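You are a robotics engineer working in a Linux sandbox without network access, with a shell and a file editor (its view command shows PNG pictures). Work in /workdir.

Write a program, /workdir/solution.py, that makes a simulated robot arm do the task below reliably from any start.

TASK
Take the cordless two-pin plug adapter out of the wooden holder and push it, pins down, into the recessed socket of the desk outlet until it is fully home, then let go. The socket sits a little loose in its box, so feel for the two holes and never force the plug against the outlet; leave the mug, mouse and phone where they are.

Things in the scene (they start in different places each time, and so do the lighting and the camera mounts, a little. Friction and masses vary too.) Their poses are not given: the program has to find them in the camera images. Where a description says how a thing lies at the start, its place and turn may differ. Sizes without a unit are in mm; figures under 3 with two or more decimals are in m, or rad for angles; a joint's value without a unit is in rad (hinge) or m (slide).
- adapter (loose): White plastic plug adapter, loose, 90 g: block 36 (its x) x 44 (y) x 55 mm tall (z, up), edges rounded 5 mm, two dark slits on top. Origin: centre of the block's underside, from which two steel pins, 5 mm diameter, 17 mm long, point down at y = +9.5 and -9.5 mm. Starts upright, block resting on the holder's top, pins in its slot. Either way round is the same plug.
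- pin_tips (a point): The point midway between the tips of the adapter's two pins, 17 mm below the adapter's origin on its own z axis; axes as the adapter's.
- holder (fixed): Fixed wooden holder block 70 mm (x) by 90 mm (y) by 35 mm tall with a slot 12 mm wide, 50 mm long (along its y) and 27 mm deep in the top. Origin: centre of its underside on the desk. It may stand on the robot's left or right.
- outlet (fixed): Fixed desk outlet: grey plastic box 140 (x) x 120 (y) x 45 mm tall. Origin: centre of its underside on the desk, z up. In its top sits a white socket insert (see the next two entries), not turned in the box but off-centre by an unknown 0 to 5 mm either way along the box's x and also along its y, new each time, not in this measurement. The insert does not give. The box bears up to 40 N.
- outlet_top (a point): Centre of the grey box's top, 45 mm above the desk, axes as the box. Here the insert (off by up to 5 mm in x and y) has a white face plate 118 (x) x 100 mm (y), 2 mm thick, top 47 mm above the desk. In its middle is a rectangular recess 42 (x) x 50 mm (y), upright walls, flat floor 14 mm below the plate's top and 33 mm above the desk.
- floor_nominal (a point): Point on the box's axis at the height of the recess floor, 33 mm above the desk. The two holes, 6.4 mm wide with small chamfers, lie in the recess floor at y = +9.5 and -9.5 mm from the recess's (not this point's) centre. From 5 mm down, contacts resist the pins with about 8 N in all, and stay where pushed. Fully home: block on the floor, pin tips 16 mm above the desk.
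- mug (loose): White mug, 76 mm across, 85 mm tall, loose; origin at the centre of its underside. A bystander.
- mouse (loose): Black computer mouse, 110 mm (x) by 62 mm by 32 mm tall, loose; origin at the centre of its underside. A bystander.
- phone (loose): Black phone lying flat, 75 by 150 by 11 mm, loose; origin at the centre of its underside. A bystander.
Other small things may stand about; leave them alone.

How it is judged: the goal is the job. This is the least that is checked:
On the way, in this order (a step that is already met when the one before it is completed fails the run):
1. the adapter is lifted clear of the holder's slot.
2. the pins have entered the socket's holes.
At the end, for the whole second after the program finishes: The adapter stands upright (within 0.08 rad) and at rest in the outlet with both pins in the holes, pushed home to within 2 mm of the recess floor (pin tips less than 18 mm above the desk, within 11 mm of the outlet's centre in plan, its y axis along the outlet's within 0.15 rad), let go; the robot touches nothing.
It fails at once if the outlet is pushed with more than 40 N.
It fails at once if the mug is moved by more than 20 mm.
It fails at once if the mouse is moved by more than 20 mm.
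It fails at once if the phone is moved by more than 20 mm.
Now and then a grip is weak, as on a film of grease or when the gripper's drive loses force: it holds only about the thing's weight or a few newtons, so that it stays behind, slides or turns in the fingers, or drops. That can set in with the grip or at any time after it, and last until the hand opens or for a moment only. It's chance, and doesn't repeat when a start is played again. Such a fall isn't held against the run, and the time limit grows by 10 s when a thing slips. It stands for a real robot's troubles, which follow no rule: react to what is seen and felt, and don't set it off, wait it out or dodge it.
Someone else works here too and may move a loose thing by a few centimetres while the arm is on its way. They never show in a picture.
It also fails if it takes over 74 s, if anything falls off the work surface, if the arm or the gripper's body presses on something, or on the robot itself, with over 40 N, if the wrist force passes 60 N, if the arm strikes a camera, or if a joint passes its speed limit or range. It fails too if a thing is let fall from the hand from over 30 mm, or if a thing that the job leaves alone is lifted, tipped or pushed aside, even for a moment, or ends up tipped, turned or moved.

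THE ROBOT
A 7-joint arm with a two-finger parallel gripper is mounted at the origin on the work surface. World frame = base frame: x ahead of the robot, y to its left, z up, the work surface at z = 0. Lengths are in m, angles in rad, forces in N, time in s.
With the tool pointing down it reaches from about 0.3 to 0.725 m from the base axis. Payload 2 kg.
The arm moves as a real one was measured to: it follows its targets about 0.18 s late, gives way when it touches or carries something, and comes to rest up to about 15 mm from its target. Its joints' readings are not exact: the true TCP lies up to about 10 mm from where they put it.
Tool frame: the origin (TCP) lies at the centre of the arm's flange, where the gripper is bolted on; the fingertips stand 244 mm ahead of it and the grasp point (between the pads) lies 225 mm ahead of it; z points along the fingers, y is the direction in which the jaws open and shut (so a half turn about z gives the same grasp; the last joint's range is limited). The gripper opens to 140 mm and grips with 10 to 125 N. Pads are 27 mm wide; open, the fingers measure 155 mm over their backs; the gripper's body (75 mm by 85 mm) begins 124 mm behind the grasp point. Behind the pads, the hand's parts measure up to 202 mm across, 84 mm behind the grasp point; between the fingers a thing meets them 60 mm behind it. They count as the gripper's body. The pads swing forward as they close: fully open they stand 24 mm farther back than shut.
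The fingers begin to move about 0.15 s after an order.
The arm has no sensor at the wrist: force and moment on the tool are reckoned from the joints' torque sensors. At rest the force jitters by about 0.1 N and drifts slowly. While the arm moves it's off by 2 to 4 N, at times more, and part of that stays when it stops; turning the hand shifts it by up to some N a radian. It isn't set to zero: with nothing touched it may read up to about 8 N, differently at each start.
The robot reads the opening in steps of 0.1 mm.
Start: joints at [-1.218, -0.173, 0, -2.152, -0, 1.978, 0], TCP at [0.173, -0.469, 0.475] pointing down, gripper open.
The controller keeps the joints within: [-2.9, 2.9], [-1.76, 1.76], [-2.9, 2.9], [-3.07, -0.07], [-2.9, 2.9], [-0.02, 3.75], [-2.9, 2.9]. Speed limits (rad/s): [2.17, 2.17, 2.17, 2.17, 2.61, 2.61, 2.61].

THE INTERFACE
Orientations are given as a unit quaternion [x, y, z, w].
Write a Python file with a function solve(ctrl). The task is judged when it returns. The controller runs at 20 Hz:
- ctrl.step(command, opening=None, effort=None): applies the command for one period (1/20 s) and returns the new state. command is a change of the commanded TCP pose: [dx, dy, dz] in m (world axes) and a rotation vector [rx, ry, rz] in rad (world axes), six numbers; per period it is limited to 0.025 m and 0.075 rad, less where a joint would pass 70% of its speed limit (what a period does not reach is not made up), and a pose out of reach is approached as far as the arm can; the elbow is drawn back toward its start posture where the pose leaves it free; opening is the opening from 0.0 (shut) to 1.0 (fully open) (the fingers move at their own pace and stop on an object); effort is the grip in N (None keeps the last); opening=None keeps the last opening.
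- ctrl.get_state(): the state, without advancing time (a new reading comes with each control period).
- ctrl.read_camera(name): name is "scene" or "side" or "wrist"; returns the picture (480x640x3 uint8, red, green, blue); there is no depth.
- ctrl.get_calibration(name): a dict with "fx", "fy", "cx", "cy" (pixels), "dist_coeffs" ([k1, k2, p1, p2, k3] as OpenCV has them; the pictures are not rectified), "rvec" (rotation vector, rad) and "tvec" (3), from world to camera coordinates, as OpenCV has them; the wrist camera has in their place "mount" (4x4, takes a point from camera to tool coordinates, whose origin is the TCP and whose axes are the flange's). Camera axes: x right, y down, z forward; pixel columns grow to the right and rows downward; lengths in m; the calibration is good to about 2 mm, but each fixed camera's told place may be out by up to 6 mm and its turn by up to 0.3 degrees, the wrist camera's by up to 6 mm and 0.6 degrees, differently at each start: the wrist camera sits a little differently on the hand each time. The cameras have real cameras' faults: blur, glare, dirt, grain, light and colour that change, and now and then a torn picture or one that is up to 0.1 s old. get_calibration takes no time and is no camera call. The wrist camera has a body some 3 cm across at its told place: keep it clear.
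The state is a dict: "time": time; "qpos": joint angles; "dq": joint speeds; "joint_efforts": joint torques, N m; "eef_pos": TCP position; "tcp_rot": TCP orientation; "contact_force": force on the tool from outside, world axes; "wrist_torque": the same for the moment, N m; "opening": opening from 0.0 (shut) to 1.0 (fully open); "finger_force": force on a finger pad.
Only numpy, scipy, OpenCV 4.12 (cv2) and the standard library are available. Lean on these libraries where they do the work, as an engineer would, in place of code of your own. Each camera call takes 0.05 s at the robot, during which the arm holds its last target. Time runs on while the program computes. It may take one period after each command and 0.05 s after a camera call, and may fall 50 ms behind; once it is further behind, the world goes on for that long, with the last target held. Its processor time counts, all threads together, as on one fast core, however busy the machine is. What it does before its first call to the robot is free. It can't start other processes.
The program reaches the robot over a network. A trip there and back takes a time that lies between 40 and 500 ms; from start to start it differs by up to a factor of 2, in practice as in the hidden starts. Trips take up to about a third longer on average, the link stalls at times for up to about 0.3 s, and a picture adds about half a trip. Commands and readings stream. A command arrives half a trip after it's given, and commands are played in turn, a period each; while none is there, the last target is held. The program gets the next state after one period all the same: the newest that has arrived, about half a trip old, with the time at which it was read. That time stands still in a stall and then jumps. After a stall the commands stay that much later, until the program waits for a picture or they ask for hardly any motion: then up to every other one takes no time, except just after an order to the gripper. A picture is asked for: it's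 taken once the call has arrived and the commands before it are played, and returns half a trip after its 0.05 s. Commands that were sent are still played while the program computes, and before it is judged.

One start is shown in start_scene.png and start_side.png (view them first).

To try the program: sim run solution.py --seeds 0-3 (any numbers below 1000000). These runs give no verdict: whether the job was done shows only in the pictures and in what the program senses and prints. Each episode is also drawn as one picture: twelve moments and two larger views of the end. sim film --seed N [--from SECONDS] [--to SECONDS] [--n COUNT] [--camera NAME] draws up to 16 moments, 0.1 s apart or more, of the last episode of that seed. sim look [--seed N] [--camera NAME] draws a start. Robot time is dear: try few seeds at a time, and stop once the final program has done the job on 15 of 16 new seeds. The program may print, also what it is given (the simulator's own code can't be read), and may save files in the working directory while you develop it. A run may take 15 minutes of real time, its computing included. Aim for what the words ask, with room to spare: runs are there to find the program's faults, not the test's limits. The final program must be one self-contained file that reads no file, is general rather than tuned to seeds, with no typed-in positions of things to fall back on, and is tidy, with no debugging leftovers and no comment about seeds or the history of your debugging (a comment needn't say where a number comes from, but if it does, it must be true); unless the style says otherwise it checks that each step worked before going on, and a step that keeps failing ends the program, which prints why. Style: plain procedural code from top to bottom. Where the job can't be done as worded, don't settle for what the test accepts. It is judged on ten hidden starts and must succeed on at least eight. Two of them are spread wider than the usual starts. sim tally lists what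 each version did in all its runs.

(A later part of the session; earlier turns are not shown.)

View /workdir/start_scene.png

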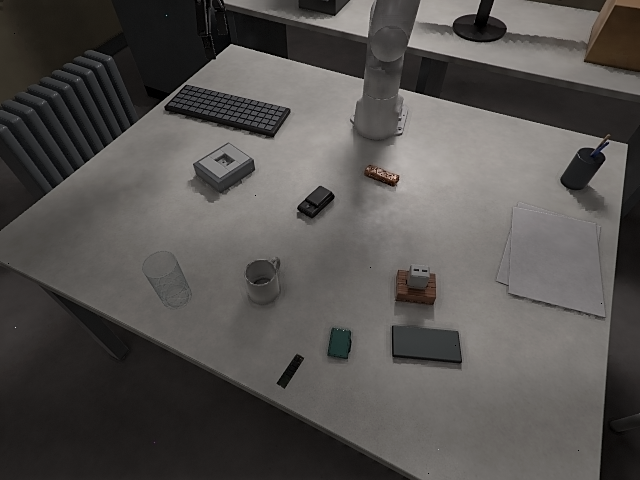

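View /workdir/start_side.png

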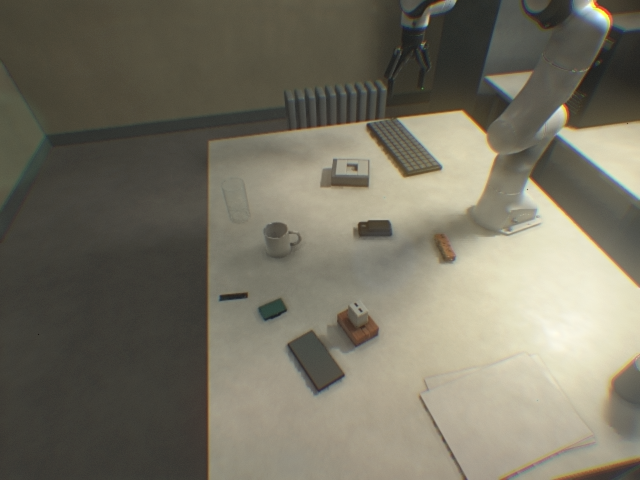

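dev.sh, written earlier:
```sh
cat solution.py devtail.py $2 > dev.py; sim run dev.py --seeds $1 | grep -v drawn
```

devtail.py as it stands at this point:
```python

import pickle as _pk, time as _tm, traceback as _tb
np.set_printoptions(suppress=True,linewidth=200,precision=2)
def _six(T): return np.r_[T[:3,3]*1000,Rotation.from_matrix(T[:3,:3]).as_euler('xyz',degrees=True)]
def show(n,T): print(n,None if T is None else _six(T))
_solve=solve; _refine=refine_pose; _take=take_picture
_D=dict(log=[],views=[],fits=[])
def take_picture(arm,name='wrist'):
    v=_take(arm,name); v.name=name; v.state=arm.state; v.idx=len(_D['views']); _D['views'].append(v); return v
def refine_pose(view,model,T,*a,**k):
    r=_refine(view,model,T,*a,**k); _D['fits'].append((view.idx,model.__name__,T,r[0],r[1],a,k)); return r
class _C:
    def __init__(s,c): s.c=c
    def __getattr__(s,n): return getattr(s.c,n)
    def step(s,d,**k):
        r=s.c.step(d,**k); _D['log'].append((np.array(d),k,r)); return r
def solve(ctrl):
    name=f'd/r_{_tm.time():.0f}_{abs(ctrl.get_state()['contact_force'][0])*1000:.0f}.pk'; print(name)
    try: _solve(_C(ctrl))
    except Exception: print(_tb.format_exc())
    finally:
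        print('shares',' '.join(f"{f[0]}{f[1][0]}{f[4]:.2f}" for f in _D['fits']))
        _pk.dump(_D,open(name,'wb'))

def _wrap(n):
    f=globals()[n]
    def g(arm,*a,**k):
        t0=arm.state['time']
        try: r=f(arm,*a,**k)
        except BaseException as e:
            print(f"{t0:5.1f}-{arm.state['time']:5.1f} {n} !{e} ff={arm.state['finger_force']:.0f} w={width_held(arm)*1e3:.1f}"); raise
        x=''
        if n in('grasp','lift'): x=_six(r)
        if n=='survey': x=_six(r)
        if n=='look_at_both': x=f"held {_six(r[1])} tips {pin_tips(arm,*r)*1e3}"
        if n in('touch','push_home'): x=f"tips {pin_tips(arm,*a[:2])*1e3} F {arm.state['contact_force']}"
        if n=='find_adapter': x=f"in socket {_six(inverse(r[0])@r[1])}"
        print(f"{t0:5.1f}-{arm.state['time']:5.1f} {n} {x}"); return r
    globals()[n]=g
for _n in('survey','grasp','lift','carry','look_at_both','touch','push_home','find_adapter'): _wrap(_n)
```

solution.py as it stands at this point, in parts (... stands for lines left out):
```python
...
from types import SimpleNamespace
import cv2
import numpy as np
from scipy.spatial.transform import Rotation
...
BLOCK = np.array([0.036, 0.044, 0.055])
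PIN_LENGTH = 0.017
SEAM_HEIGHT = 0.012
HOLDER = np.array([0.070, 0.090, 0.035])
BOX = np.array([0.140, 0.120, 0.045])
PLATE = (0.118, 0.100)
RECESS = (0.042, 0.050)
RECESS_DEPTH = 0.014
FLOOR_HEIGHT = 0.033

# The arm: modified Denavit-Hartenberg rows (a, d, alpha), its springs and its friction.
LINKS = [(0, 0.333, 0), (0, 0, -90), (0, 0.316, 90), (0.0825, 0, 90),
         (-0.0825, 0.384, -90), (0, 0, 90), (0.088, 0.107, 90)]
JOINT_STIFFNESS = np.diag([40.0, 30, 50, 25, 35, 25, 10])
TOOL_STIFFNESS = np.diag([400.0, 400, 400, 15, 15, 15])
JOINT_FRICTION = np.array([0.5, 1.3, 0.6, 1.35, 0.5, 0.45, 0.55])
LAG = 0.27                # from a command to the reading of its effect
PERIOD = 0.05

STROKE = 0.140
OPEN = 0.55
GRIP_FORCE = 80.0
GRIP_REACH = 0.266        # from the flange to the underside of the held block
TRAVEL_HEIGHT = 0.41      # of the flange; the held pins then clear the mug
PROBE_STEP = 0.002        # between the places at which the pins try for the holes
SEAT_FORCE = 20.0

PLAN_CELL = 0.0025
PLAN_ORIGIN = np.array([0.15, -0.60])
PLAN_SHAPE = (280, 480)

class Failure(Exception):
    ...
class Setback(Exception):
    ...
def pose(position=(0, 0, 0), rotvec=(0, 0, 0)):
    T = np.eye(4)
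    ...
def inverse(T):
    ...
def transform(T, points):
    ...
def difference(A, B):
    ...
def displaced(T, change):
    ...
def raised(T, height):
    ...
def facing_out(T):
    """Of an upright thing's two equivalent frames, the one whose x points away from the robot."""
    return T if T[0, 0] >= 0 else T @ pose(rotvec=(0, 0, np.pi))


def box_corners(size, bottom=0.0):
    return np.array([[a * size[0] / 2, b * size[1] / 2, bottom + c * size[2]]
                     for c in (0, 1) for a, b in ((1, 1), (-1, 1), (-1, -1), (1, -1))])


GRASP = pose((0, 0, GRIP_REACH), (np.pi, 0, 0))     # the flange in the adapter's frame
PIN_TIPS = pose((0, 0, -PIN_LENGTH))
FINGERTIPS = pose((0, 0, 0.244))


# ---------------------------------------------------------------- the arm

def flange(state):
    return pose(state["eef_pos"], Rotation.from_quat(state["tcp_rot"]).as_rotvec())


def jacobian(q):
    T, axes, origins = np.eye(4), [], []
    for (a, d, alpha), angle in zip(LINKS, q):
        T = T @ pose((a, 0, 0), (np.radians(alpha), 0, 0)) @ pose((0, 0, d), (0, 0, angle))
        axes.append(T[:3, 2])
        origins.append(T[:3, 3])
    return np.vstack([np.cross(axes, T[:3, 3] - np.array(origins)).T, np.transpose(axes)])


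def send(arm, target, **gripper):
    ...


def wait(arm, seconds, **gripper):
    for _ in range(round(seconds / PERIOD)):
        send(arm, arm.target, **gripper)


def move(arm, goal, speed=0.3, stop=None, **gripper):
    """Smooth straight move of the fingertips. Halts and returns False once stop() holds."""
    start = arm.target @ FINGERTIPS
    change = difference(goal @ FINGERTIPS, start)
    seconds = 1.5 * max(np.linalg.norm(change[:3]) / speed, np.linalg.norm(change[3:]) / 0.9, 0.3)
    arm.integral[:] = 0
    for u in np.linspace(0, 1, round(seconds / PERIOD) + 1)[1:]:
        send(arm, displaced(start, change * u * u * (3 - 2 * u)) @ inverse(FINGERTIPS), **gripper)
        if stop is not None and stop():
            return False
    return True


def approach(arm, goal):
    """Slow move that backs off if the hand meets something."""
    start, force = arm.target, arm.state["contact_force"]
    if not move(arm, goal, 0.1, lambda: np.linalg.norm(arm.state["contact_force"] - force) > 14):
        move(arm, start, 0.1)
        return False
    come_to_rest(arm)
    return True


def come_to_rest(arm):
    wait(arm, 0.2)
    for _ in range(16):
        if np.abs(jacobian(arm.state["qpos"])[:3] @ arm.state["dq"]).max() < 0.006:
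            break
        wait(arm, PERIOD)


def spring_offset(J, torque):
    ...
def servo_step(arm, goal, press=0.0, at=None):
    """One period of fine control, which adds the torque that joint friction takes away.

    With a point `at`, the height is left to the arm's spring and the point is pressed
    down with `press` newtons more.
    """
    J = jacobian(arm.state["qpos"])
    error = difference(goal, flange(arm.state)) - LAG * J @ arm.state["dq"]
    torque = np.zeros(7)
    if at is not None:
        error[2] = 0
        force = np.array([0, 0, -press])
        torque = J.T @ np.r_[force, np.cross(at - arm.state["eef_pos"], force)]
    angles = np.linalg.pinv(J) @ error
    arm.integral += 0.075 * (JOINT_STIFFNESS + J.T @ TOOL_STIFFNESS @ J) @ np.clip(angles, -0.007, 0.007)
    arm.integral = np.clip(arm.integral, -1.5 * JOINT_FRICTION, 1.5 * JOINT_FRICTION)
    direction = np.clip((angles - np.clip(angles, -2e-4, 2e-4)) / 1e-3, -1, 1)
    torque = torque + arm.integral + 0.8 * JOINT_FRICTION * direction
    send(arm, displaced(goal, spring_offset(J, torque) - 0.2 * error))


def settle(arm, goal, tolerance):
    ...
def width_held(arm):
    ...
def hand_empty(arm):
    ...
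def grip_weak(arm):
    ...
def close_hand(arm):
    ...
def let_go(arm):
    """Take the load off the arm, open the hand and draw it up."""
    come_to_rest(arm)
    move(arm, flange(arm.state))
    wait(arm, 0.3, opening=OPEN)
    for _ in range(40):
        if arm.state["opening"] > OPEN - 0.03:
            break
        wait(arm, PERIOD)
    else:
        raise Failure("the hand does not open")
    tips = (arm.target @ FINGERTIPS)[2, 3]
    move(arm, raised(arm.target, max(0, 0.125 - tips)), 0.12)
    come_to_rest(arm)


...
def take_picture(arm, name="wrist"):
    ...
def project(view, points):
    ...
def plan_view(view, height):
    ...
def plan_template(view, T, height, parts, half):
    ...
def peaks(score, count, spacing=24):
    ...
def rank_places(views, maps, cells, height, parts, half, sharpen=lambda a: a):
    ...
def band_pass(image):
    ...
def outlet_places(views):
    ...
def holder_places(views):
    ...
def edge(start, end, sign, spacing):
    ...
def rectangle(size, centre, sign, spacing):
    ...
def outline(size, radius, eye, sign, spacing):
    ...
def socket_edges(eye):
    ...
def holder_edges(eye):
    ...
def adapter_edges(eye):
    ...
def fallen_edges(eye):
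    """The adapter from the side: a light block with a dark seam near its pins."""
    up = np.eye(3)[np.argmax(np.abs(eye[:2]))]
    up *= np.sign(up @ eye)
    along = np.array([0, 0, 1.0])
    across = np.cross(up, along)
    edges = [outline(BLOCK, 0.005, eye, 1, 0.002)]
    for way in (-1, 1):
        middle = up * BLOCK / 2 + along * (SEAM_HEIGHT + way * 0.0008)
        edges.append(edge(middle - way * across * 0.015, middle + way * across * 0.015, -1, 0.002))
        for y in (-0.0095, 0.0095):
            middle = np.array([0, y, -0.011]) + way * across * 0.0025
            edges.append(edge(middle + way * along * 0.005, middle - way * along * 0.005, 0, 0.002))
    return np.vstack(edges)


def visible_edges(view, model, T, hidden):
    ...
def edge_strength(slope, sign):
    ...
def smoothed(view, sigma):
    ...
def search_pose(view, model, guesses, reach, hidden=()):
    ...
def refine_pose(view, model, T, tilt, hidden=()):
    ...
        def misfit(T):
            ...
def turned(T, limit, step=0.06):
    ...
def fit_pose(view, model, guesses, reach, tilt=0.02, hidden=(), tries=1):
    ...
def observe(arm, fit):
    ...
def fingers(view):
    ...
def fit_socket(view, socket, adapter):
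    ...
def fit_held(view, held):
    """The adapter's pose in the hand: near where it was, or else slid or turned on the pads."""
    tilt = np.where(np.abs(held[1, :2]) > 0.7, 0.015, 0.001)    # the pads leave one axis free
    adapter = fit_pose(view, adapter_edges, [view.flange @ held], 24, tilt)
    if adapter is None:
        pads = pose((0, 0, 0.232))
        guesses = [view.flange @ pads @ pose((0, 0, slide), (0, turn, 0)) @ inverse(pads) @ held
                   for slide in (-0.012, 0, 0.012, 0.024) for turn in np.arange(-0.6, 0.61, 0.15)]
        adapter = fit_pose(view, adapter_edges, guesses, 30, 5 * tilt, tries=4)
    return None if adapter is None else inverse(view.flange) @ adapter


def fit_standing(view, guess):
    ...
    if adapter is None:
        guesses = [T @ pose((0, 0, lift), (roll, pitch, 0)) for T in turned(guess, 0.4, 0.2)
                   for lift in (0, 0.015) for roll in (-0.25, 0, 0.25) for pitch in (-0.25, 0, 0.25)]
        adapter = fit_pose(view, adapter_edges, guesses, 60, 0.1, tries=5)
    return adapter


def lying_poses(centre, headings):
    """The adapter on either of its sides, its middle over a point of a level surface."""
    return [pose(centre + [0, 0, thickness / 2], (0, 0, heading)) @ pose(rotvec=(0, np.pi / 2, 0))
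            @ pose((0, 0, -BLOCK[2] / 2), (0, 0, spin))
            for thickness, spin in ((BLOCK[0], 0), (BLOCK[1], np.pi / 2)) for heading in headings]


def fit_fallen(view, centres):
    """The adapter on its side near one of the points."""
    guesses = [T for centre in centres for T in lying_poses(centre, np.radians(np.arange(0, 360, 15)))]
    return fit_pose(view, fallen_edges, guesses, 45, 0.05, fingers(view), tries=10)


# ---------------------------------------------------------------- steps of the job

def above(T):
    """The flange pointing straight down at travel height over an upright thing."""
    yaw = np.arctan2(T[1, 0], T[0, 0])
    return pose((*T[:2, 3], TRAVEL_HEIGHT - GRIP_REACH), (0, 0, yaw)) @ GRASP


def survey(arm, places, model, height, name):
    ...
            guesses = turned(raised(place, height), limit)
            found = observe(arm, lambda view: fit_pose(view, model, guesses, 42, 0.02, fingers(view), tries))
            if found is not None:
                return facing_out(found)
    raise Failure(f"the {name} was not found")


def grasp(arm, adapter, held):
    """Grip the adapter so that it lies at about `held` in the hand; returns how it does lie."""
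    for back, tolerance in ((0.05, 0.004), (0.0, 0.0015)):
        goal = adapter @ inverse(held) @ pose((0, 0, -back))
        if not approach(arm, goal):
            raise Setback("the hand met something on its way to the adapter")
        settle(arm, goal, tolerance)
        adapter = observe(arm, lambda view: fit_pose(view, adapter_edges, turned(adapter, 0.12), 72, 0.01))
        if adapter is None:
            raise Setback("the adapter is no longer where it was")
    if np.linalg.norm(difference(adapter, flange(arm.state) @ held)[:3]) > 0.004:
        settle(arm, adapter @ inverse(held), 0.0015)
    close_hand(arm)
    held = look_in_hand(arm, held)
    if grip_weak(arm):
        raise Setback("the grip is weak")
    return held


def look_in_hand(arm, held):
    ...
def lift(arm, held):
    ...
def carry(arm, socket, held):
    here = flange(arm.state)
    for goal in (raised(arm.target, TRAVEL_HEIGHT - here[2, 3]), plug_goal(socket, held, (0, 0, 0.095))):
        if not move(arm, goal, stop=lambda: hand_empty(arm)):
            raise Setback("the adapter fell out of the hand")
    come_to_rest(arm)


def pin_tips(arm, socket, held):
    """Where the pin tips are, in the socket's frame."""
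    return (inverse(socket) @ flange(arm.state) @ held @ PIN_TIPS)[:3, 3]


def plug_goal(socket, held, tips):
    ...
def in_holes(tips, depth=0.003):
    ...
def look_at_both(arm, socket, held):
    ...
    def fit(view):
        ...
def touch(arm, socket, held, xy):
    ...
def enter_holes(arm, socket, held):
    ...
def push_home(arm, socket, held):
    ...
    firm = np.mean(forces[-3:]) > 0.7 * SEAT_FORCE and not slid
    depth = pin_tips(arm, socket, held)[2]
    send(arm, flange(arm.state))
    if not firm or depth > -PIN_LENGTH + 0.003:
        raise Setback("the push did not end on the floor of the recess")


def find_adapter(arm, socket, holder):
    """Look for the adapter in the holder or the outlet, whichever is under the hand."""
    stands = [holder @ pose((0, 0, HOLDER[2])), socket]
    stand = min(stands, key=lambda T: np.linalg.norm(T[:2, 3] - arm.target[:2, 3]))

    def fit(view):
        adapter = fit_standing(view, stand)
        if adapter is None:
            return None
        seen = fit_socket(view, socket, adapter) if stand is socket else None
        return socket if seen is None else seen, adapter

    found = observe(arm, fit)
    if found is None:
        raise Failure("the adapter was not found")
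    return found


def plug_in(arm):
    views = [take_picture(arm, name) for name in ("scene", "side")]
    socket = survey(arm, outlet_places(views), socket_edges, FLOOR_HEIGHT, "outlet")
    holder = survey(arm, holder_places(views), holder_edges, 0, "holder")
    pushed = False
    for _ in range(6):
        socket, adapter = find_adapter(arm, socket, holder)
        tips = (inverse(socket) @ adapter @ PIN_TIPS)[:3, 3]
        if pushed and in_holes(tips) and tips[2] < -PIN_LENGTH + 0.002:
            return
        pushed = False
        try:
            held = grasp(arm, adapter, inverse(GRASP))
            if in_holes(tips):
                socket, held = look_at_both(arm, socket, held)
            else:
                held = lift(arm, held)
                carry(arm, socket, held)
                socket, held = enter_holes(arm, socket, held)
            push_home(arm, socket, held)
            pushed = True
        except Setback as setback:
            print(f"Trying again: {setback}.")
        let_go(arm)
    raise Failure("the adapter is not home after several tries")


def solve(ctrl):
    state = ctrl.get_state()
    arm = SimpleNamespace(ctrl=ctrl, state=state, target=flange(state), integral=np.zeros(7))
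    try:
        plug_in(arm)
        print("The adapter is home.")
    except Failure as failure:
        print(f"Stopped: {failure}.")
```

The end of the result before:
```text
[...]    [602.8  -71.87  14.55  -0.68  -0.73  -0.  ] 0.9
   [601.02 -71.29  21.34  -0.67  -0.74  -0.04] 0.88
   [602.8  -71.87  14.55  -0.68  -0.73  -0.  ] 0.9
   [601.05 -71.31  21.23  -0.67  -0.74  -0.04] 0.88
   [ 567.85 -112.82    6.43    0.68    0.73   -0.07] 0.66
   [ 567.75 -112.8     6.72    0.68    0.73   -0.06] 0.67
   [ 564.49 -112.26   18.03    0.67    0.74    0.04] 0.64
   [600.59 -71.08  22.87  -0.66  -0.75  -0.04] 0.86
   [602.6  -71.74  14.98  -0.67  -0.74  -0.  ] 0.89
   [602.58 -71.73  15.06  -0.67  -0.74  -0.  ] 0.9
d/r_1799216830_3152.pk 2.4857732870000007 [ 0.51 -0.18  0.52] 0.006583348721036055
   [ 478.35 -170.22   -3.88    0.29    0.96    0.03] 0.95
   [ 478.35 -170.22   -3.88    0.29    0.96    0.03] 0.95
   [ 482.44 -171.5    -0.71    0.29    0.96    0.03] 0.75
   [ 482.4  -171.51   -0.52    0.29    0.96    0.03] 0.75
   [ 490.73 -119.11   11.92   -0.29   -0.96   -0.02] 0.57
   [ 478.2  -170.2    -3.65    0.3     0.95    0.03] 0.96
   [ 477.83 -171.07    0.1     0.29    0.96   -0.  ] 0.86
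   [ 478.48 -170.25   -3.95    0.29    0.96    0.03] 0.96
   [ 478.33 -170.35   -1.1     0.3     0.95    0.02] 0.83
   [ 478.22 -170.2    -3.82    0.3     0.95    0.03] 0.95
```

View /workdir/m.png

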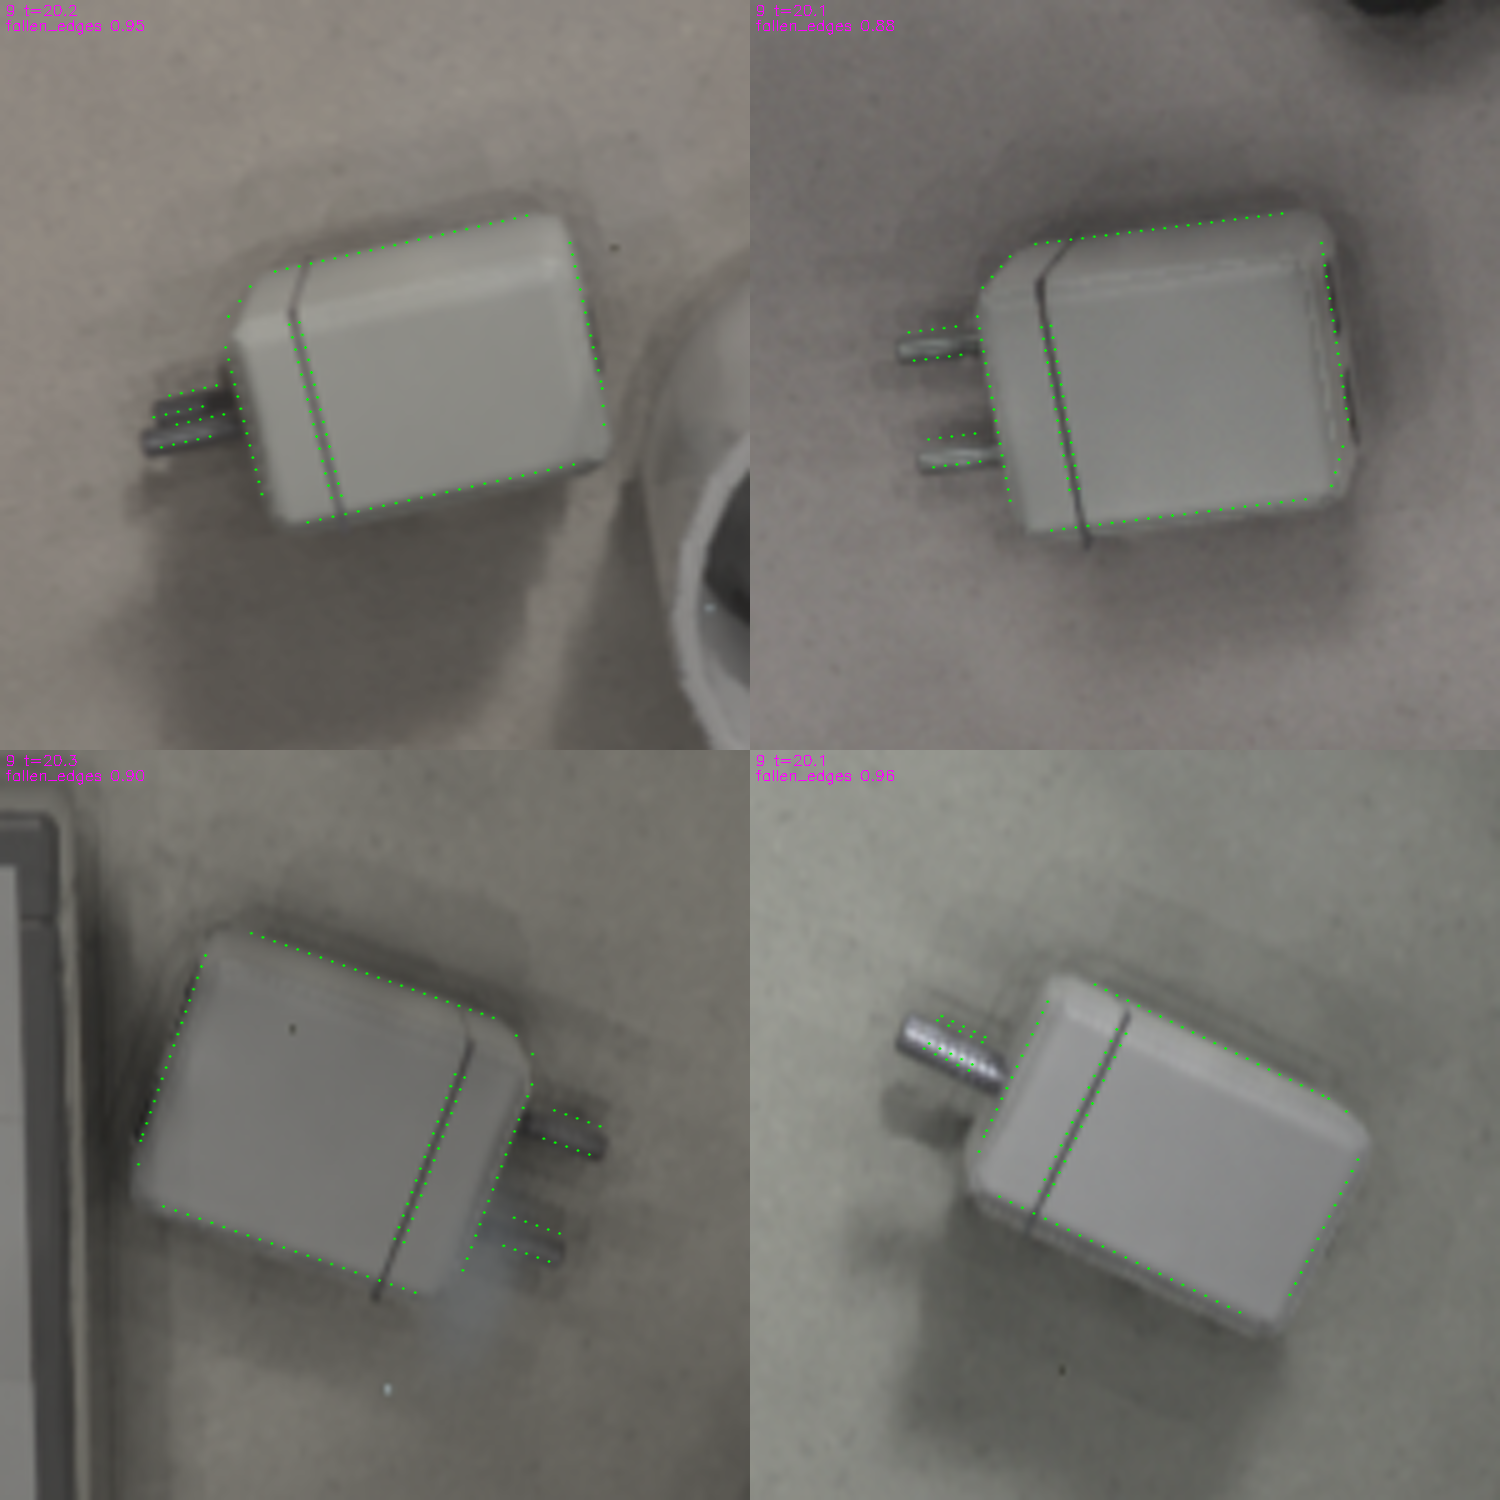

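```bash
cd /workdir; python3 - <<'E'
s=open('solution.py').read()
def rep(a,b):
    global s
    assert s.count(a)==1,a
    s=s.replace(a,b)
def between(a,b,new):
    global s
    i=s.index(a); j=s.index(b,i); s=s[:i]+new+s[j:]
rep("middle - way * along * 0.005, 0, 0.002)","middle - way * along * 0.005, -1, 0.002)")
rep("LAG = 0.27 ","""JOINT_LOW = np.array([-2.9, -1.76, -2.9, -3.07, -2.9, -0.02, -2.9])
JOINT_HIGH = np.array([2.9, 1.76, 2.9, -0.07, 2.9, 3.75, 2.9])
LAG = 0.27 """)
rep("TRAVEL_HEIGHT = 0.41      # of the flange; the held pins then clear the mug","TRAVEL_HEIGHT = 0.166     # of the fingertips; the held pins then clear the mug")
rep("PROBE_STEP = 0.002 ","PROBE_STEP = 0.0018")
rep("FINGERTIPS = pose((0, 0, 0.244))","FINGERTIPS = pose((0, 0, 0.244))\nPADS = pose((0, 0, 0.225))\nHALF_TURN = pose(rotvec=(0, 0, np.pi))")
rep("T @ pose(rotvec=(0, 0, np.pi))","T @ HALF_TURN")
between("def jacobian(q)","def send(",'''def kinematics(q):
    """The flange's pose and its Jacobian."""
    T, axes, origins = np.eye(4), [], []
    for (a, d, alpha), angle in zip(LINKS, q):
        T = T @ pose((a, 0, 0), (np.radians(alpha), 0, 0)) @ pose((0, 0, d), (0, 0, angle))
        axes.append(T[:3, 2])
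        origins.append(T[:3, 3])
    return T, np.vstack([np.cross(axes, T[:3, 3] - np.array(origins)).T, np.transpose(axes)])


def path(start, goal, speed=0.3):
    """Flange poses, one a period, that take the fingertips smoothly along a straight line."""
    change = difference(goal @ FINGERTIPS, start @ FINGERTIPS)
    seconds = 1.5 * max(np.linalg.norm(change[:3]) / speed, np.linalg.norm(change[3:]) / 0.85, 0.3)
    for u in np.linspace(0, 1, round(seconds / PERIOD) + 1)[1:]:
        yield displaced(start @ FINGERTIPS, change * u * u * (3 - 2 * u)) @ inverse(FINGERTIPS)


def can_follow(q, goals):
    """Whether the joints stay within their ranges and speeds on the way through the goals."""
    for goal in goals:
        for target in path(kinematics(q)[0], goal, 0.2):
            T, J = kinematics(q)
            step = np.linalg.pinv(J) @ difference(target, T)
            q = q + step
            if np.abs(step).max() > 0.07 or (q < JOINT_LOW + 0.12).any() or (q > JOINT_HIGH - 0.12).any():
                return False
    return True


''')
s=s.replace('jacobian(arm.state["qpos"])','kinematics(arm.state["qpos"])[1]')
between("def move(arm","def approach",'''def move(arm, goal, speed=0.3, stop=None, **gripper):
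    """Move through free space. Halts and returns False once stop() holds."""
    arm.integral[:] = 0
    for target in path(arm.target, goal, speed):
        send(arm, target, **gripper)
        if stop is not None and stop():
            return False
    return True


def at_height(T, height):
    """The flange pose shifted up or down so that the fingertips are at the height."""
    return raised(T, height - (T @ FINGERTIPS)[2, 3])


''')
rep('''    tips = (arm.target @ FINGERTIPS)[2, 3]
    move(arm, raised(arm.target, max(0, 0.125 - tips)), 0.12)
''','''    move(arm, at_height(arm.target, 0.135), 0.12)
''')
rep('''        pads = pose((0, 0, 0.232))
        guesses = [view.flange @ pads @ pose((0, 0, slide), (0, turn, 0)) @ inverse(pads) @ held''','''        guesses = [view.flange @ PADS @ pose((0, 0, slide), (0, turn, 0)) @ inverse(PADS) @ held''')
between("def lying_poses","# ---------------------------------------------------------------- steps",'''def lying(point, heading, side):
    """The adapter lying over a point of a level surface, its x (side 0) or y (side 1) vertical."""
    return (pose(point + [0, 0, BLOCK[side] / 2], (0, 0, heading)) @ pose(rotvec=(0, np.pi / 2, 0))
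            @ pose((0, 0, -BLOCK[2] / 2), (0, 0, side * np.pi / 2)))


def fit_fallen(view, socket, holder):
    """The adapter on its side under the hand: on the outlet, on the holder or on the desk."""
    below = pose((*(view.flange @ FINGERTIPS)[:2, 3], holder[2, 3]))
    surfaces = [(socket @ pose((0, 0, RECESS_DEPTH)), BOX), (holder @ pose((0, 0, HOLDER[2])), HOLDER)]
    points = [below[:3, 3] + (x, y, 0) for x in (-0.075, 0, 0.075) for y in (-0.075, 0, 0.075)]
    points += [top[:3, 3] for top, _ in surfaces if np.linalg.norm(top[:2, 3] - below[:2, 3]) < 0.15]
    guesses = [lying(point, heading, side) for point in points for side in (0, 1)
               for heading in np.radians(np.arange(0, 360, 15))]
    T = fit_pose(view, fallen_edges, guesses, 48, 0.05, fingers(view), tries=12)
    if T is None:
        return None
    # The distance of so faint an outline is unsure: follow the line of sight down to a surface.
    side, eye = int(abs(T[2, 1]) > abs(T[2, 0])), view.camera[:3, 3]
    sight = transform(T, BLOCK * [0, 0, 0.5]) - eye
    for top, size in surfaces + [(below, np.ones(3))]:
        middle = eye + sight * (top[2, 3] + BLOCK[side] / 2 - eye[2]) / sight[2]
        if (np.abs(transform(inverse(top), middle)[:2]) < size[:2] / 2).all():
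            return lying(middle - [0, 0, BLOCK[side] / 2], np.arctan2(T[1, 2], T[0, 2]), side)
    return None


''')
rep("return pose((*T[:2, 3], TRAVEL_HEIGHT - GRIP_REACH), (0, 0, yaw)) @ GRASP","return at_height(pose(T[:3, 3], (0, 0, yaw)) @ GRASP, TRAVEL_HEIGHT)")
between("def grasp(arm","def pin_tips",'''def choose_grip(arm, adapter, socket):
    """The adapter's frame, and the pose in the hand to grip it at.

    A standing adapter is gripped from above. A lying one is gripped aslant, so that the
    hand slants the other way once the pins point down.
    """
    if adapter[2, 2] > 0.7:
        return facing_out(adapter), inverse(GRASP)
    along = np.array([0, 0, 1.0])
    up = np.round(adapter[2, :3]) * [1, 1, 0]
    between_pads = along * 0.043 + up * (0.032 - BLOCK / 2)
    for camera_side in (1, -1):
        for slant in np.radians([45, 35, 55, 62]):
            z = -along * np.sin(slant) - up * np.cos(slant)
            y = camera_side * np.cross(along, up)
            hand = pose(between_pads, Rotation.from_matrix(np.c_[np.cross(y, z), y, z]).as_rotvec())
            pick = adapter @ hand @ inverse(PADS)
            over = at_height(pick, TRAVEL_HEIGHT)
            for frame in (adapter, adapter @ HALF_TURN):
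                held = inverse(pick) @ frame
                plug = [plug_goal(socket, held, (0, 0, z)) for z in (HOVER, -PIN_LENGTH)]
                if can_follow(arm.state["qpos"], [over, pick, over] + plug):
                    return frame, held
    raise Failure("the arm cannot take the adapter from where it fell to the outlet")


def grasp(arm, adapter, held):
    """Grip the adapter so that it lies at about `held` in the hand; returns how it does lie."""
    goal = adapter @ inverse(held)
    if np.linalg.norm(difference(goal, arm.target) * [1, 1, 0, 0.1, 0.1, 0.1]) > 0.04:
        move(arm, at_height(arm.target, TRAVEL_HEIGHT))
        move(arm, at_height(goal, TRAVEL_HEIGHT), 0.2)
        come_to_rest(arm)
    for back, tolerance in ((0.05, 0.004), (0.0, 0.002)):
        goal = adapter @ inverse(held) @ pose((0, 0, -back))
        if not approach(arm, goal):
            raise Setback("the hand met something on its way to the adapter")
        settle(arm, goal, tolerance)
        adapter = observe(arm, lambda view: fit_pose(view, adapter_edges, turned(adapter, 0.12), 72, 0.01, tries=2))
        if adapter is None:
            raise Setback("the adapter is no longer where it was")
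    if np.linalg.norm(difference(adapter, flange(arm.state) @ held)[:3]) > 0.005:
        settle(arm, adapter @ inverse(held), 0.002)
    close_hand(arm)
    held = look_in_hand(arm, held)
    if held is None:
        raise Setback("the adapter does not lie between the pads as it should")
    if grip_weak(arm):
        raise Setback("the grip is weak")
    return held


def look_in_hand(arm, held):
    if hand_empty(arm):
        raise Setback("the adapter is not in the hand")
    return observe(arm, lambda view: fit_held(view, held))


def lift(arm, held):
    """Lift the pins clear, and put the adapter back if the grip does not hold."""
    start = flange(arm.state)
    move(arm, raised(arm.target, 0.04), 0.08, lambda: grip_weak(arm))
    come_to_rest(arm)
    now = look_in_hand(arm, held)
    if now is not None and not grip_weak(arm) and not slipped(held, now):
        return now
    back = start if now is None else start @ held @ inverse(now)
    settle(arm, at_height(back, (flange(arm.state) @ FINGERTIPS)[2, 3]), 0.002)
    approach(arm, back)
    raise Setback("the grip gave way as the adapter was lifted")


def slipped(held, now):
    change = difference(now, held)
    return np.linalg.norm(change[:3]) > 0.005 or np.linalg.norm(change[3:]) > 0.1


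def carry(arm, socket, held):
    speed = 0.3 if held[2, 2] < -0.95 else 0.2
    for goal in (at_height(arm.target, TRAVEL_HEIGHT), plug_goal(socket, held, (0, 0, HOVER))):
        if not move(arm, goal, speed, lambda: hand_empty(arm)):
            raise Setback("the adapter fell out of the hand")
    come_to_rest(arm)


''')
rep("PROBE_STEP = ","HOVER = 0.095             # of the pin tips over the recess floor, after the carry\nPROBE_STEP = ")
between("def find_adapter","def solve",'''def find_adapter(arm, socket, holder):
    """The socket and the adapter: standing in the holder or the outlet, or else fallen."""
    tips = (arm.target @ FINGERTIPS)[:3, 3]
    stand = min(holder @ pose((0, 0, HOLDER[2])), socket, key=lambda T: np.linalg.norm(T[:3, 3] - tips))

    def fit(view):
        adapter = fit_standing(view, stand)
        if adapter is None:
            return None
        seen = fit_socket(view, socket, adapter) if stand is socket else None
        return socket if seen is None else seen, adapter

    found = observe(arm, fit) if np.linalg.norm(stand[:2, 3] - tips[:2]) < 0.04 else None
    if found is not None:
        return found
    # A fall is noticed late, so the adapter may lie back along the way.
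    way = holder[:3, 3] - tips
    way *= [1, 1, 0] / max(np.linalg.norm(way[:2]), 0.08)
    for back in (0.05, 0.2, -0.1):
        move(arm, raised(above(pose(tips + back * way)), 0.07), opening=1.0)
        come_to_rest(arm)
        view = take_picture(arm)
        adapter = fit_standing(view, stand)
        if adapter is None:
            adapter = fit_fallen(view, socket, holder)
        if adapter is not None:
            wait(arm, PERIOD, opening=OPEN)
            return socket, adapter
    raise Failure("the adapter was not found")


def plug_in(arm):
    views = [take_picture(arm, name) for name in ("scene", "side")]
    socket = survey(arm, outlet_places(views), socket_edges, FLOOR_HEIGHT, "outlet")
    holder = survey(arm, holder_places(views), holder_edges, 0, "holder")
    pushed, tries = False, 0
    while True:
        socket, adapter = find_adapter(arm, socket, holder)
        tips = (inverse(socket) @ adapter @ PIN_TIPS)[:3, 3]
        if pushed and in_holes(tips, PIN_LENGTH - 0.002):
            return
        pushed, tries = False, tries + 1
        if tries > 5:
            raise Failure("the adapter is not home after five tries")
        try:
            held = grasp(arm, *choose_grip(arm, adapter, socket))
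            socket, held = look_at_both(arm, socket, held) if in_holes(tips, 0) else (socket, held)
            if not in_holes(pin_tips(arm, socket, held)):
                held = lift(arm, held)
                carry(arm, socket, held)
                socket, entered = enter_holes(arm, socket, held)
                if slipped(held, entered):
                    raise Setback("the adapter has slipped in the hand")
                held = entered
            push_home(arm, socket, held)
            pushed = True
        except Setback as setback:
            print(f"Trying again: {setback}.")
        let_go(arm)


''')
open('solution.py','w').write(s)
E
cat > t_drop.py <<'E'
_carry=carry; _once=[1]
def carry(arm, socket, held):
    if not _once: return _carry(arm,socket,held)
    _once.pop()
    r=np.random.default_rng(int(abs(arm.state['contact_force'][0])*1e6)); n=[r.integers(10,30)]
    move(arm, at_height(arm.target, TRAVEL_HEIGHT))
    def stop():
        n[0]-=1
        if n[0]==0: send(arm,arm.target,opening=0.42)
        return n[0]<-8
    move(arm, plug_goal(socket, held, (0, 0, HOVER)), stop=stop)
    raise Setback('drop test')
E
sed -i "s/for _n in('survey'/for _n in('choose_grip','survey'/; s/if n=='survey': x=_six(r)/if n=='survey': x=_six(r)\n        if n=='choose_grip': x=f'{_six(r[0])} {_six(r[1])}'/" devtail.py
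mkdir -p drop; mv d/r_* drop; sh dev.sh 19-22 t_drop.py | grep -v 'survey'
```

```text
seed 19: ran (38.15 s, 6.28 s of it while the program computed)
  peaks (forces smoothed over 0.04 s; joint_speed as a share of its limit): {'wrist_N': 6.72, 'joint_speed': 0.27}
  printed:
    d/r_1799217129_1893.pk
      9.6-  9.7 find_adapter in socket [-133.11 -541.28   -3.95   -0.53    1.31  -27.26]
      9.7-  9.7 choose_grip [ 425.24 -267.1    37.02   -0.66    0.15  -25.71] [   0.   -0.  266. -180.    0.    0.]
      9.7- 14.8 grasp [  -0.85    4.05  266.62 -180.      0.3    -0.03]
     14.8- 16.4 lift [  -0.87    4.05  266.71 -180.      0.25   -0.03]
    Trying again: drop test.
     21.0- 22.3 find_adapter in socket [ 34.7  -36.65   9.96   0.04  -0.1   -0.5 ]
     22.3- 22.3 choose_grip [579.12 242.02  48.01  -0.6   -1.07   1.06] [   0.   -0.  266. -180.    0.    0.]
     22.3- 27.3 grasp !the adapter is no longer where it was ff=0 w=77.0
    Trying again: the adapter is no longer where it was.
     29.2- 36.2 find_adapter in socket [  -0.88 -279.08  -19.33  -29.14   88.83  145.97]
     36.2- 36.2 choose_grip !the arm cannot take the adapter from where it fell to the outlet ff=0 w=140.0
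    Stopped: the arm cannot take the adapter from where it fell to the outlet.
    shares 2s0.98 2s0.98 3h0.87 3h0.87 4a0.95 4a0.94 5a0.95 5a0.95 6a0.89 6a0.89 7a0.84 8a0.88 9a0.71 9a0.68 10a0.49 10a0.50 11a0.50 11a0.46 12a0.47 12a0.47 13a0.36 13a0.32 13a0.49 13a0.48 13a0.42 13a0.39 13a0.52 13f0.47 13f0.44 13f0.41 13f0.47 13f0.45 13f0.38 13f0.56 13f0.52 13f0.35 13f0.34 13f0.43 13f0.32 14a0.30 14a0.31 14a0.51 14a0.32 14a0.30 14a0.51 14a0.28 14f0.75 14f0.74 14f0.52 14f0.56 14f0.49 14f0.91 14f0.48 14f0.49 14f0.52 14f0.87 14f0.48 14f0.30
seed 20: ran (38.91 s, 4.8 s of it while the program computed)
  peaks (forces smoothed over 0.04 s; joint_speed as a share of its limit): {'wrist_N': 7.72, 'joint_speed': 0.42}
  printed:
    d/r_1799217129_3152.pk
      9.4-  9.6 find_adapter in socket [-315.82 -445.27   -1.16    0.2     1.39  -26.28]
      9.6-  9.6 choose_grip [ 497.99 -309.89   41.32   -0.3    -0.04    1.42] [   0.   -0.  266. -180.    0.    0.]
      9.6- 14.0 grasp [ -0.57   0.59 267.26 179.99   0.94  -0.43]
     14.0- 15.3 lift [ -0.51   0.6  267.28 179.99   0.99  -0.43]
    Trying again: drop test.
     19.4- 21.0 find_adapter in socket [-313.68 -405.27   18.41   15.56   -1.24  -26.21]
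     21.0- 21.0 choose_grip [ 480.79 -273.32   60.17   15.06   -2.67    1.52] [   0.   -0.  266. -180.    0.    0.]
     21.0- 25.8 grasp !the adapter is no longer where it was ff=0 w=77.0
    Trying again: the adapter is no longer where it was.
     27.4- 27.6 find_adapter in socket [-303.38 -453.94    6.42  -12.31  -14.41  -27.75]
     27.6- 27.6 choose_grip [ 512.84 -311.72   49.29  -12.79  -15.85    0.08] [   0.   -0.  266. -180.    0.    0.]
     27.6- 32.8 grasp !the adapter is no longer where it was ff=0 w=77.0
    Trying again: the adapter is no longer where it was.
     34.8- 37.1 find_adapter !unsupported operand type(s) for /: 'list' and 'float' ff=0 w=77.0
    Traceback (most recent call last):
      File "/workdir/dev.py", line 890, in solve
        try: _solve(_C(ctrl))
             ~~~~~~^^^^^^^^^^
      File "/workdir/dev.py", line 868, in solve
        plug_in(arm)
        ~~~~~~~^^^^^
      File "/workdir/dev.py", line 840, in plug_in
        socket, adapter = find_adapter(arm, socket, holder)
                          ~~~~~~~~~~~~^^^^^^^^^^^^^^^^^^^^^
      File "/workdir/dev.py", line 900, in g
        try: r=f(arm,*a,**k)
               ~^^^^^^^^^^^^
      File "/workdir/dev.py", line 820, in find_adapter
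        way *= [1, 1, 0] / max(np.linalg.norm(way[:2]), 0.08)
               ~~~~~~~~~~^~~~~~~~~~~~~~~~~~~~~~~~~~~~~~~~~~~~
    TypeError: unsupported operand type(s) for /: 'list' and 'float'
    
    shares 2s0.98 2s0.98 3h0.84 3h0.83 4a0.91 4a0.91 5a0.92 5a0.88 6a0.94 6a0.88 7a0.85 8a0.88 9a0.45 9a0.48 9a0.53 9a0.53 9a0.52 9a0.59 9a0.61 10a0.53 10a0.42 11a0.49 11a0.39 12a0.45 12a0.37 13a0.37 13a0.43 13a0.36 13a0.34 13a0.53 13a0.69 13a0.33 14a0.37 14a0.38 15a0.40 15a0.38 16a0.37 16a0.53 17a0.54 17a0.37 17a0.50 17a0.55 17a0.34 17a0.41 17a0.37 18a0.53 18a0.38 18a0.54 18a0.54 18a0.41 18a0.41 18a0.36 19a0.50 19a0.39 19a0.53 19a0.56 19a0.40 19a0.34 19a0.35
seed 21: ran (53.25 s, 3.48 s of it while the program computed)
  peaks (forces smoothed over 0.04 s; joint_speed as a share of its limit): {'wrist_N': 22.84, 'joint_speed': 0.31}
  printed:
    /workdir/dev.py:848: UserWarning: Gimbal lock detected. Setting third angle to zero since it is not possible to uniquely determine all angles.
      held = grasp(arm, *choose_grip(arm, adapter, socket))
    d/r_1799217129_3073.pk
      7.5-  7.8 find_adapter in socket [-230.14  383.14    7.52    0.4     0.4    -1.49]
      7.8-  7.8 choose_grip [490.29 257.48  39.73  -0.06  -0.49 -23.77] [   0.   -0.  266. -180.    0.    0.]
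      7.8- 13.3 grasp [  -0.8     0.31  264.98 -180.      0.63    0.34]
     13.3- 14.6 lift [  -0.81    0.3   264.88 -180.      0.66    0.34]
    Trying again: drop test.
     18.8- 21.6 find_adapter in socket [ -79.62  213.98  -16.31 -153.6    89.    151.58]
     21.6- 21.6 choose_grip [565.66  43.58  19.6   77.1   90.     0.  ] [ -7.83   0.   269.54 180.   -28.    -0.  ]
     21.6- 33.4 grasp [  -8.25    0.24  271.42 -179.75  -26.97   -0.54]
     33.4- 34.7 lift [  -7.89    0.22  271.66 -179.76  -26.56   -0.51]
     34.7- 38.9 carry 
     38.9- 39.1 look_at_both held [  -7.89    0.22  271.66 -179.76  -26.56   -0.51] tips [ 2.55 -2.84 87.8 ]
     43.2- 43.4 look_at_both held [  -7.89    0.22  271.66 -179.76  -26.56   -0.51] tips [ 1.04 -2.5   3.87]
     44.4- 46.2 touch tips [ 0.85 -0.03 -5.21] F [-1.63  2.68  0.92]
     46.2- 46.4 look_at_both held [  -7.89    0.22  271.66 -179.76  -26.56   -0.51] tips [ 1.26 -0.21 -5.16]
     46.4- 49.1 push_home tips [  0.23  -0.22 -18.35] F [-7.28  2.8  21.36]
     51.6- 51.8 find_adapter in socket [ 0.38 -0.09 -0.04  0.06  0.04 -0.45]
    The adapter is home.
    shares 2s0.99 2s0.99 3h0.89 3h0.89 4a0.97 4a0.97 5a0.95 5a0.95 6a0.89 6a0.89 7a0.92 8a0.93 9f0.88 9f0.81 9f0.61 9f0.55 9f0.53 9f0.91 9f0.38 9f0.33 9f0.40 9f0.70 9f0.37 9f0.38 10a0.86 10a0.81 11a0.96 11a0.85 12a0.90 13a0.84 14a0.78 14s1.00 15a0.77 15s0.95 16a0.79 16s0.99 17a0.82 17a0.82 17s1.00
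seed 22: ran (66.47 s, 10.64 s of it while the program computed)
  peaks (forces smoothed over 0.04 s; joint_speed as a share of its limit): {'wrist_N': 7.19, 'joint_speed': 0.49}
  printed:
    d/r_1799217130_702.pk
      9.5-  9.6 find_adapter in socket [-254.63 -405.08   -2.5     0.16    1.08  -10.19]
      9.6-  9.6 choose_grip [ 511.8  -253.39   36.57   -0.52    0.41    9.12] [   0.   -0.  266. -180.    0.    0.]
      9.6- 14.2 grasp [  0.56  -0.27 265.67 180.     0.69  -0.38]
     14.2- 15.5 lift [  0.8   -0.24 265.94 179.99   0.78  -0.64]
    Trying again: drop test.
     20.1- 21.5 find_adapter in socket [-10.22 -12.62  15.76 -13.47 -13.07  -2.11]
     21.5- 21.5 choose_grip [612.4  197.99  51.74 -14.26 -13.64  17.39] [   0.   -0.  266. -180.    0.    0.]
     21.5- 25.9 grasp !the adapter is no longer where it was ff=0 w=77.0
    Trying again: the adapter is no longer where it was.
     27.8- 27.9 find_adapter in socket [15.87  5.59 33.45  2.66 -9.13  1.83]
     27.9- 27.9 choose_grip [629.32 229.85  72.48   2.69 -10.29  21.68] [   0.   -0.  266. -180.    0.    0.]
     27.9- 31.9 grasp !the adapter is no longer where it was ff=0 w=77.0
    Trying again: the adapter is no longer where it was.
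     33.7- 39.0 find_adapter in socket [-46.12  49.67  36.89  89.91   1.16  -1.35]
     39.0- 39.0 choose_grip [555.99 250.24  74.71  90.     0.    18.51] [ -23.33   -0.    262.48 -135.      0.    -90.  ]
     39.0- 44.8 grasp !the adapter is no longer where it was ff=0 w=77.0
    Trying again: the adapter is no longer where it was.
     46.9- 54.9 find_adapter in socket [ -5.86 -15.06  -0.16 -16.66 -13.04  -4.48]
     54.9- 54.9 choose_grip [616.52 203.32  38.42 -16.5  -14.19  15.34] [   0.   -0.  266. -180.    0.    0.]
     54.9- 62.4 grasp !the adapter is no longer where it was ff=0 w=77.0
    Trying again: the adapter is no longer where it was.
     64.5- 64.7 find_adapter in socket [ 21.03  14.43  34.76   8.05 -11.79   4.32]
    Stopped: the adapter is not home after five tries.
    shares 2s0.96 2s0.96 3h0.86 3h0.84 4a0.92 4a0.92 5a0.90 5a0.90 6a0.90 6a0.90 7a0.85 8a0.89 9a0.30 9a0.32 9a0.72 9a0.70 9a0.74 9a0.52 9a0.47 10a0.38 10a0.39 11a0.38 11a0.42 12a0.40 12a0.39 13a0.32 13a0.46 13a0.58 13a0.61 13a0.59 13a0.58 13a0.60 13s1.00 14a0.50 14a0.52 15a0.50 15a0.54 16a0.50 16a0.52 17a0.33 17a0.32 17a0.41 17a0.57 17a0.33 17a0.30 17a0.32 18a0.36 18a0.28 18a0.45 18a0.30 18a0.41 18a0.58 18a0.33 19a0.39 19a0.32 19a0.45 19a0.29 19a0.38 19a0.58 19a0.32 20a0.32 20a0.36 20a0.44 20a0.41 20a0.46 20a0.48 20a0.45 20f0.50 20f0.38 20f0.70 20f0.24 20f0.41 20f0.49 20f0.41 20f0.26 20f0.42 20f0.25 20f0.39 20f0.24 21a0.38 21a0.45 22a0.41 22a0.45 23a0.38 23a0.44 24a0.45 24a0.45 24a0.45 24a0.37 24a0.46 24a0.49 24a0.43 24f0.45 24f0.35 24f0.37 24f0.22 24f0.40 24f0.45 24f0.37 24f0.41 24f0.45 24f0.39 24f0.41 24f0.41 25a0.44 25a0.42 25a0.64 25a0.65 25a0.69 25a0.46 25a0.62 26a0.59 26a0.54 27a0.60 27a0.52 28a0.47 28a0.44 29a0.48 29a0.49 30a0.47 30a0.49 31a0.45 31a0.49 31a0.57 31a0.61 31a0.55 31a0.46 31a0.62 31s1.00
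4 run
```

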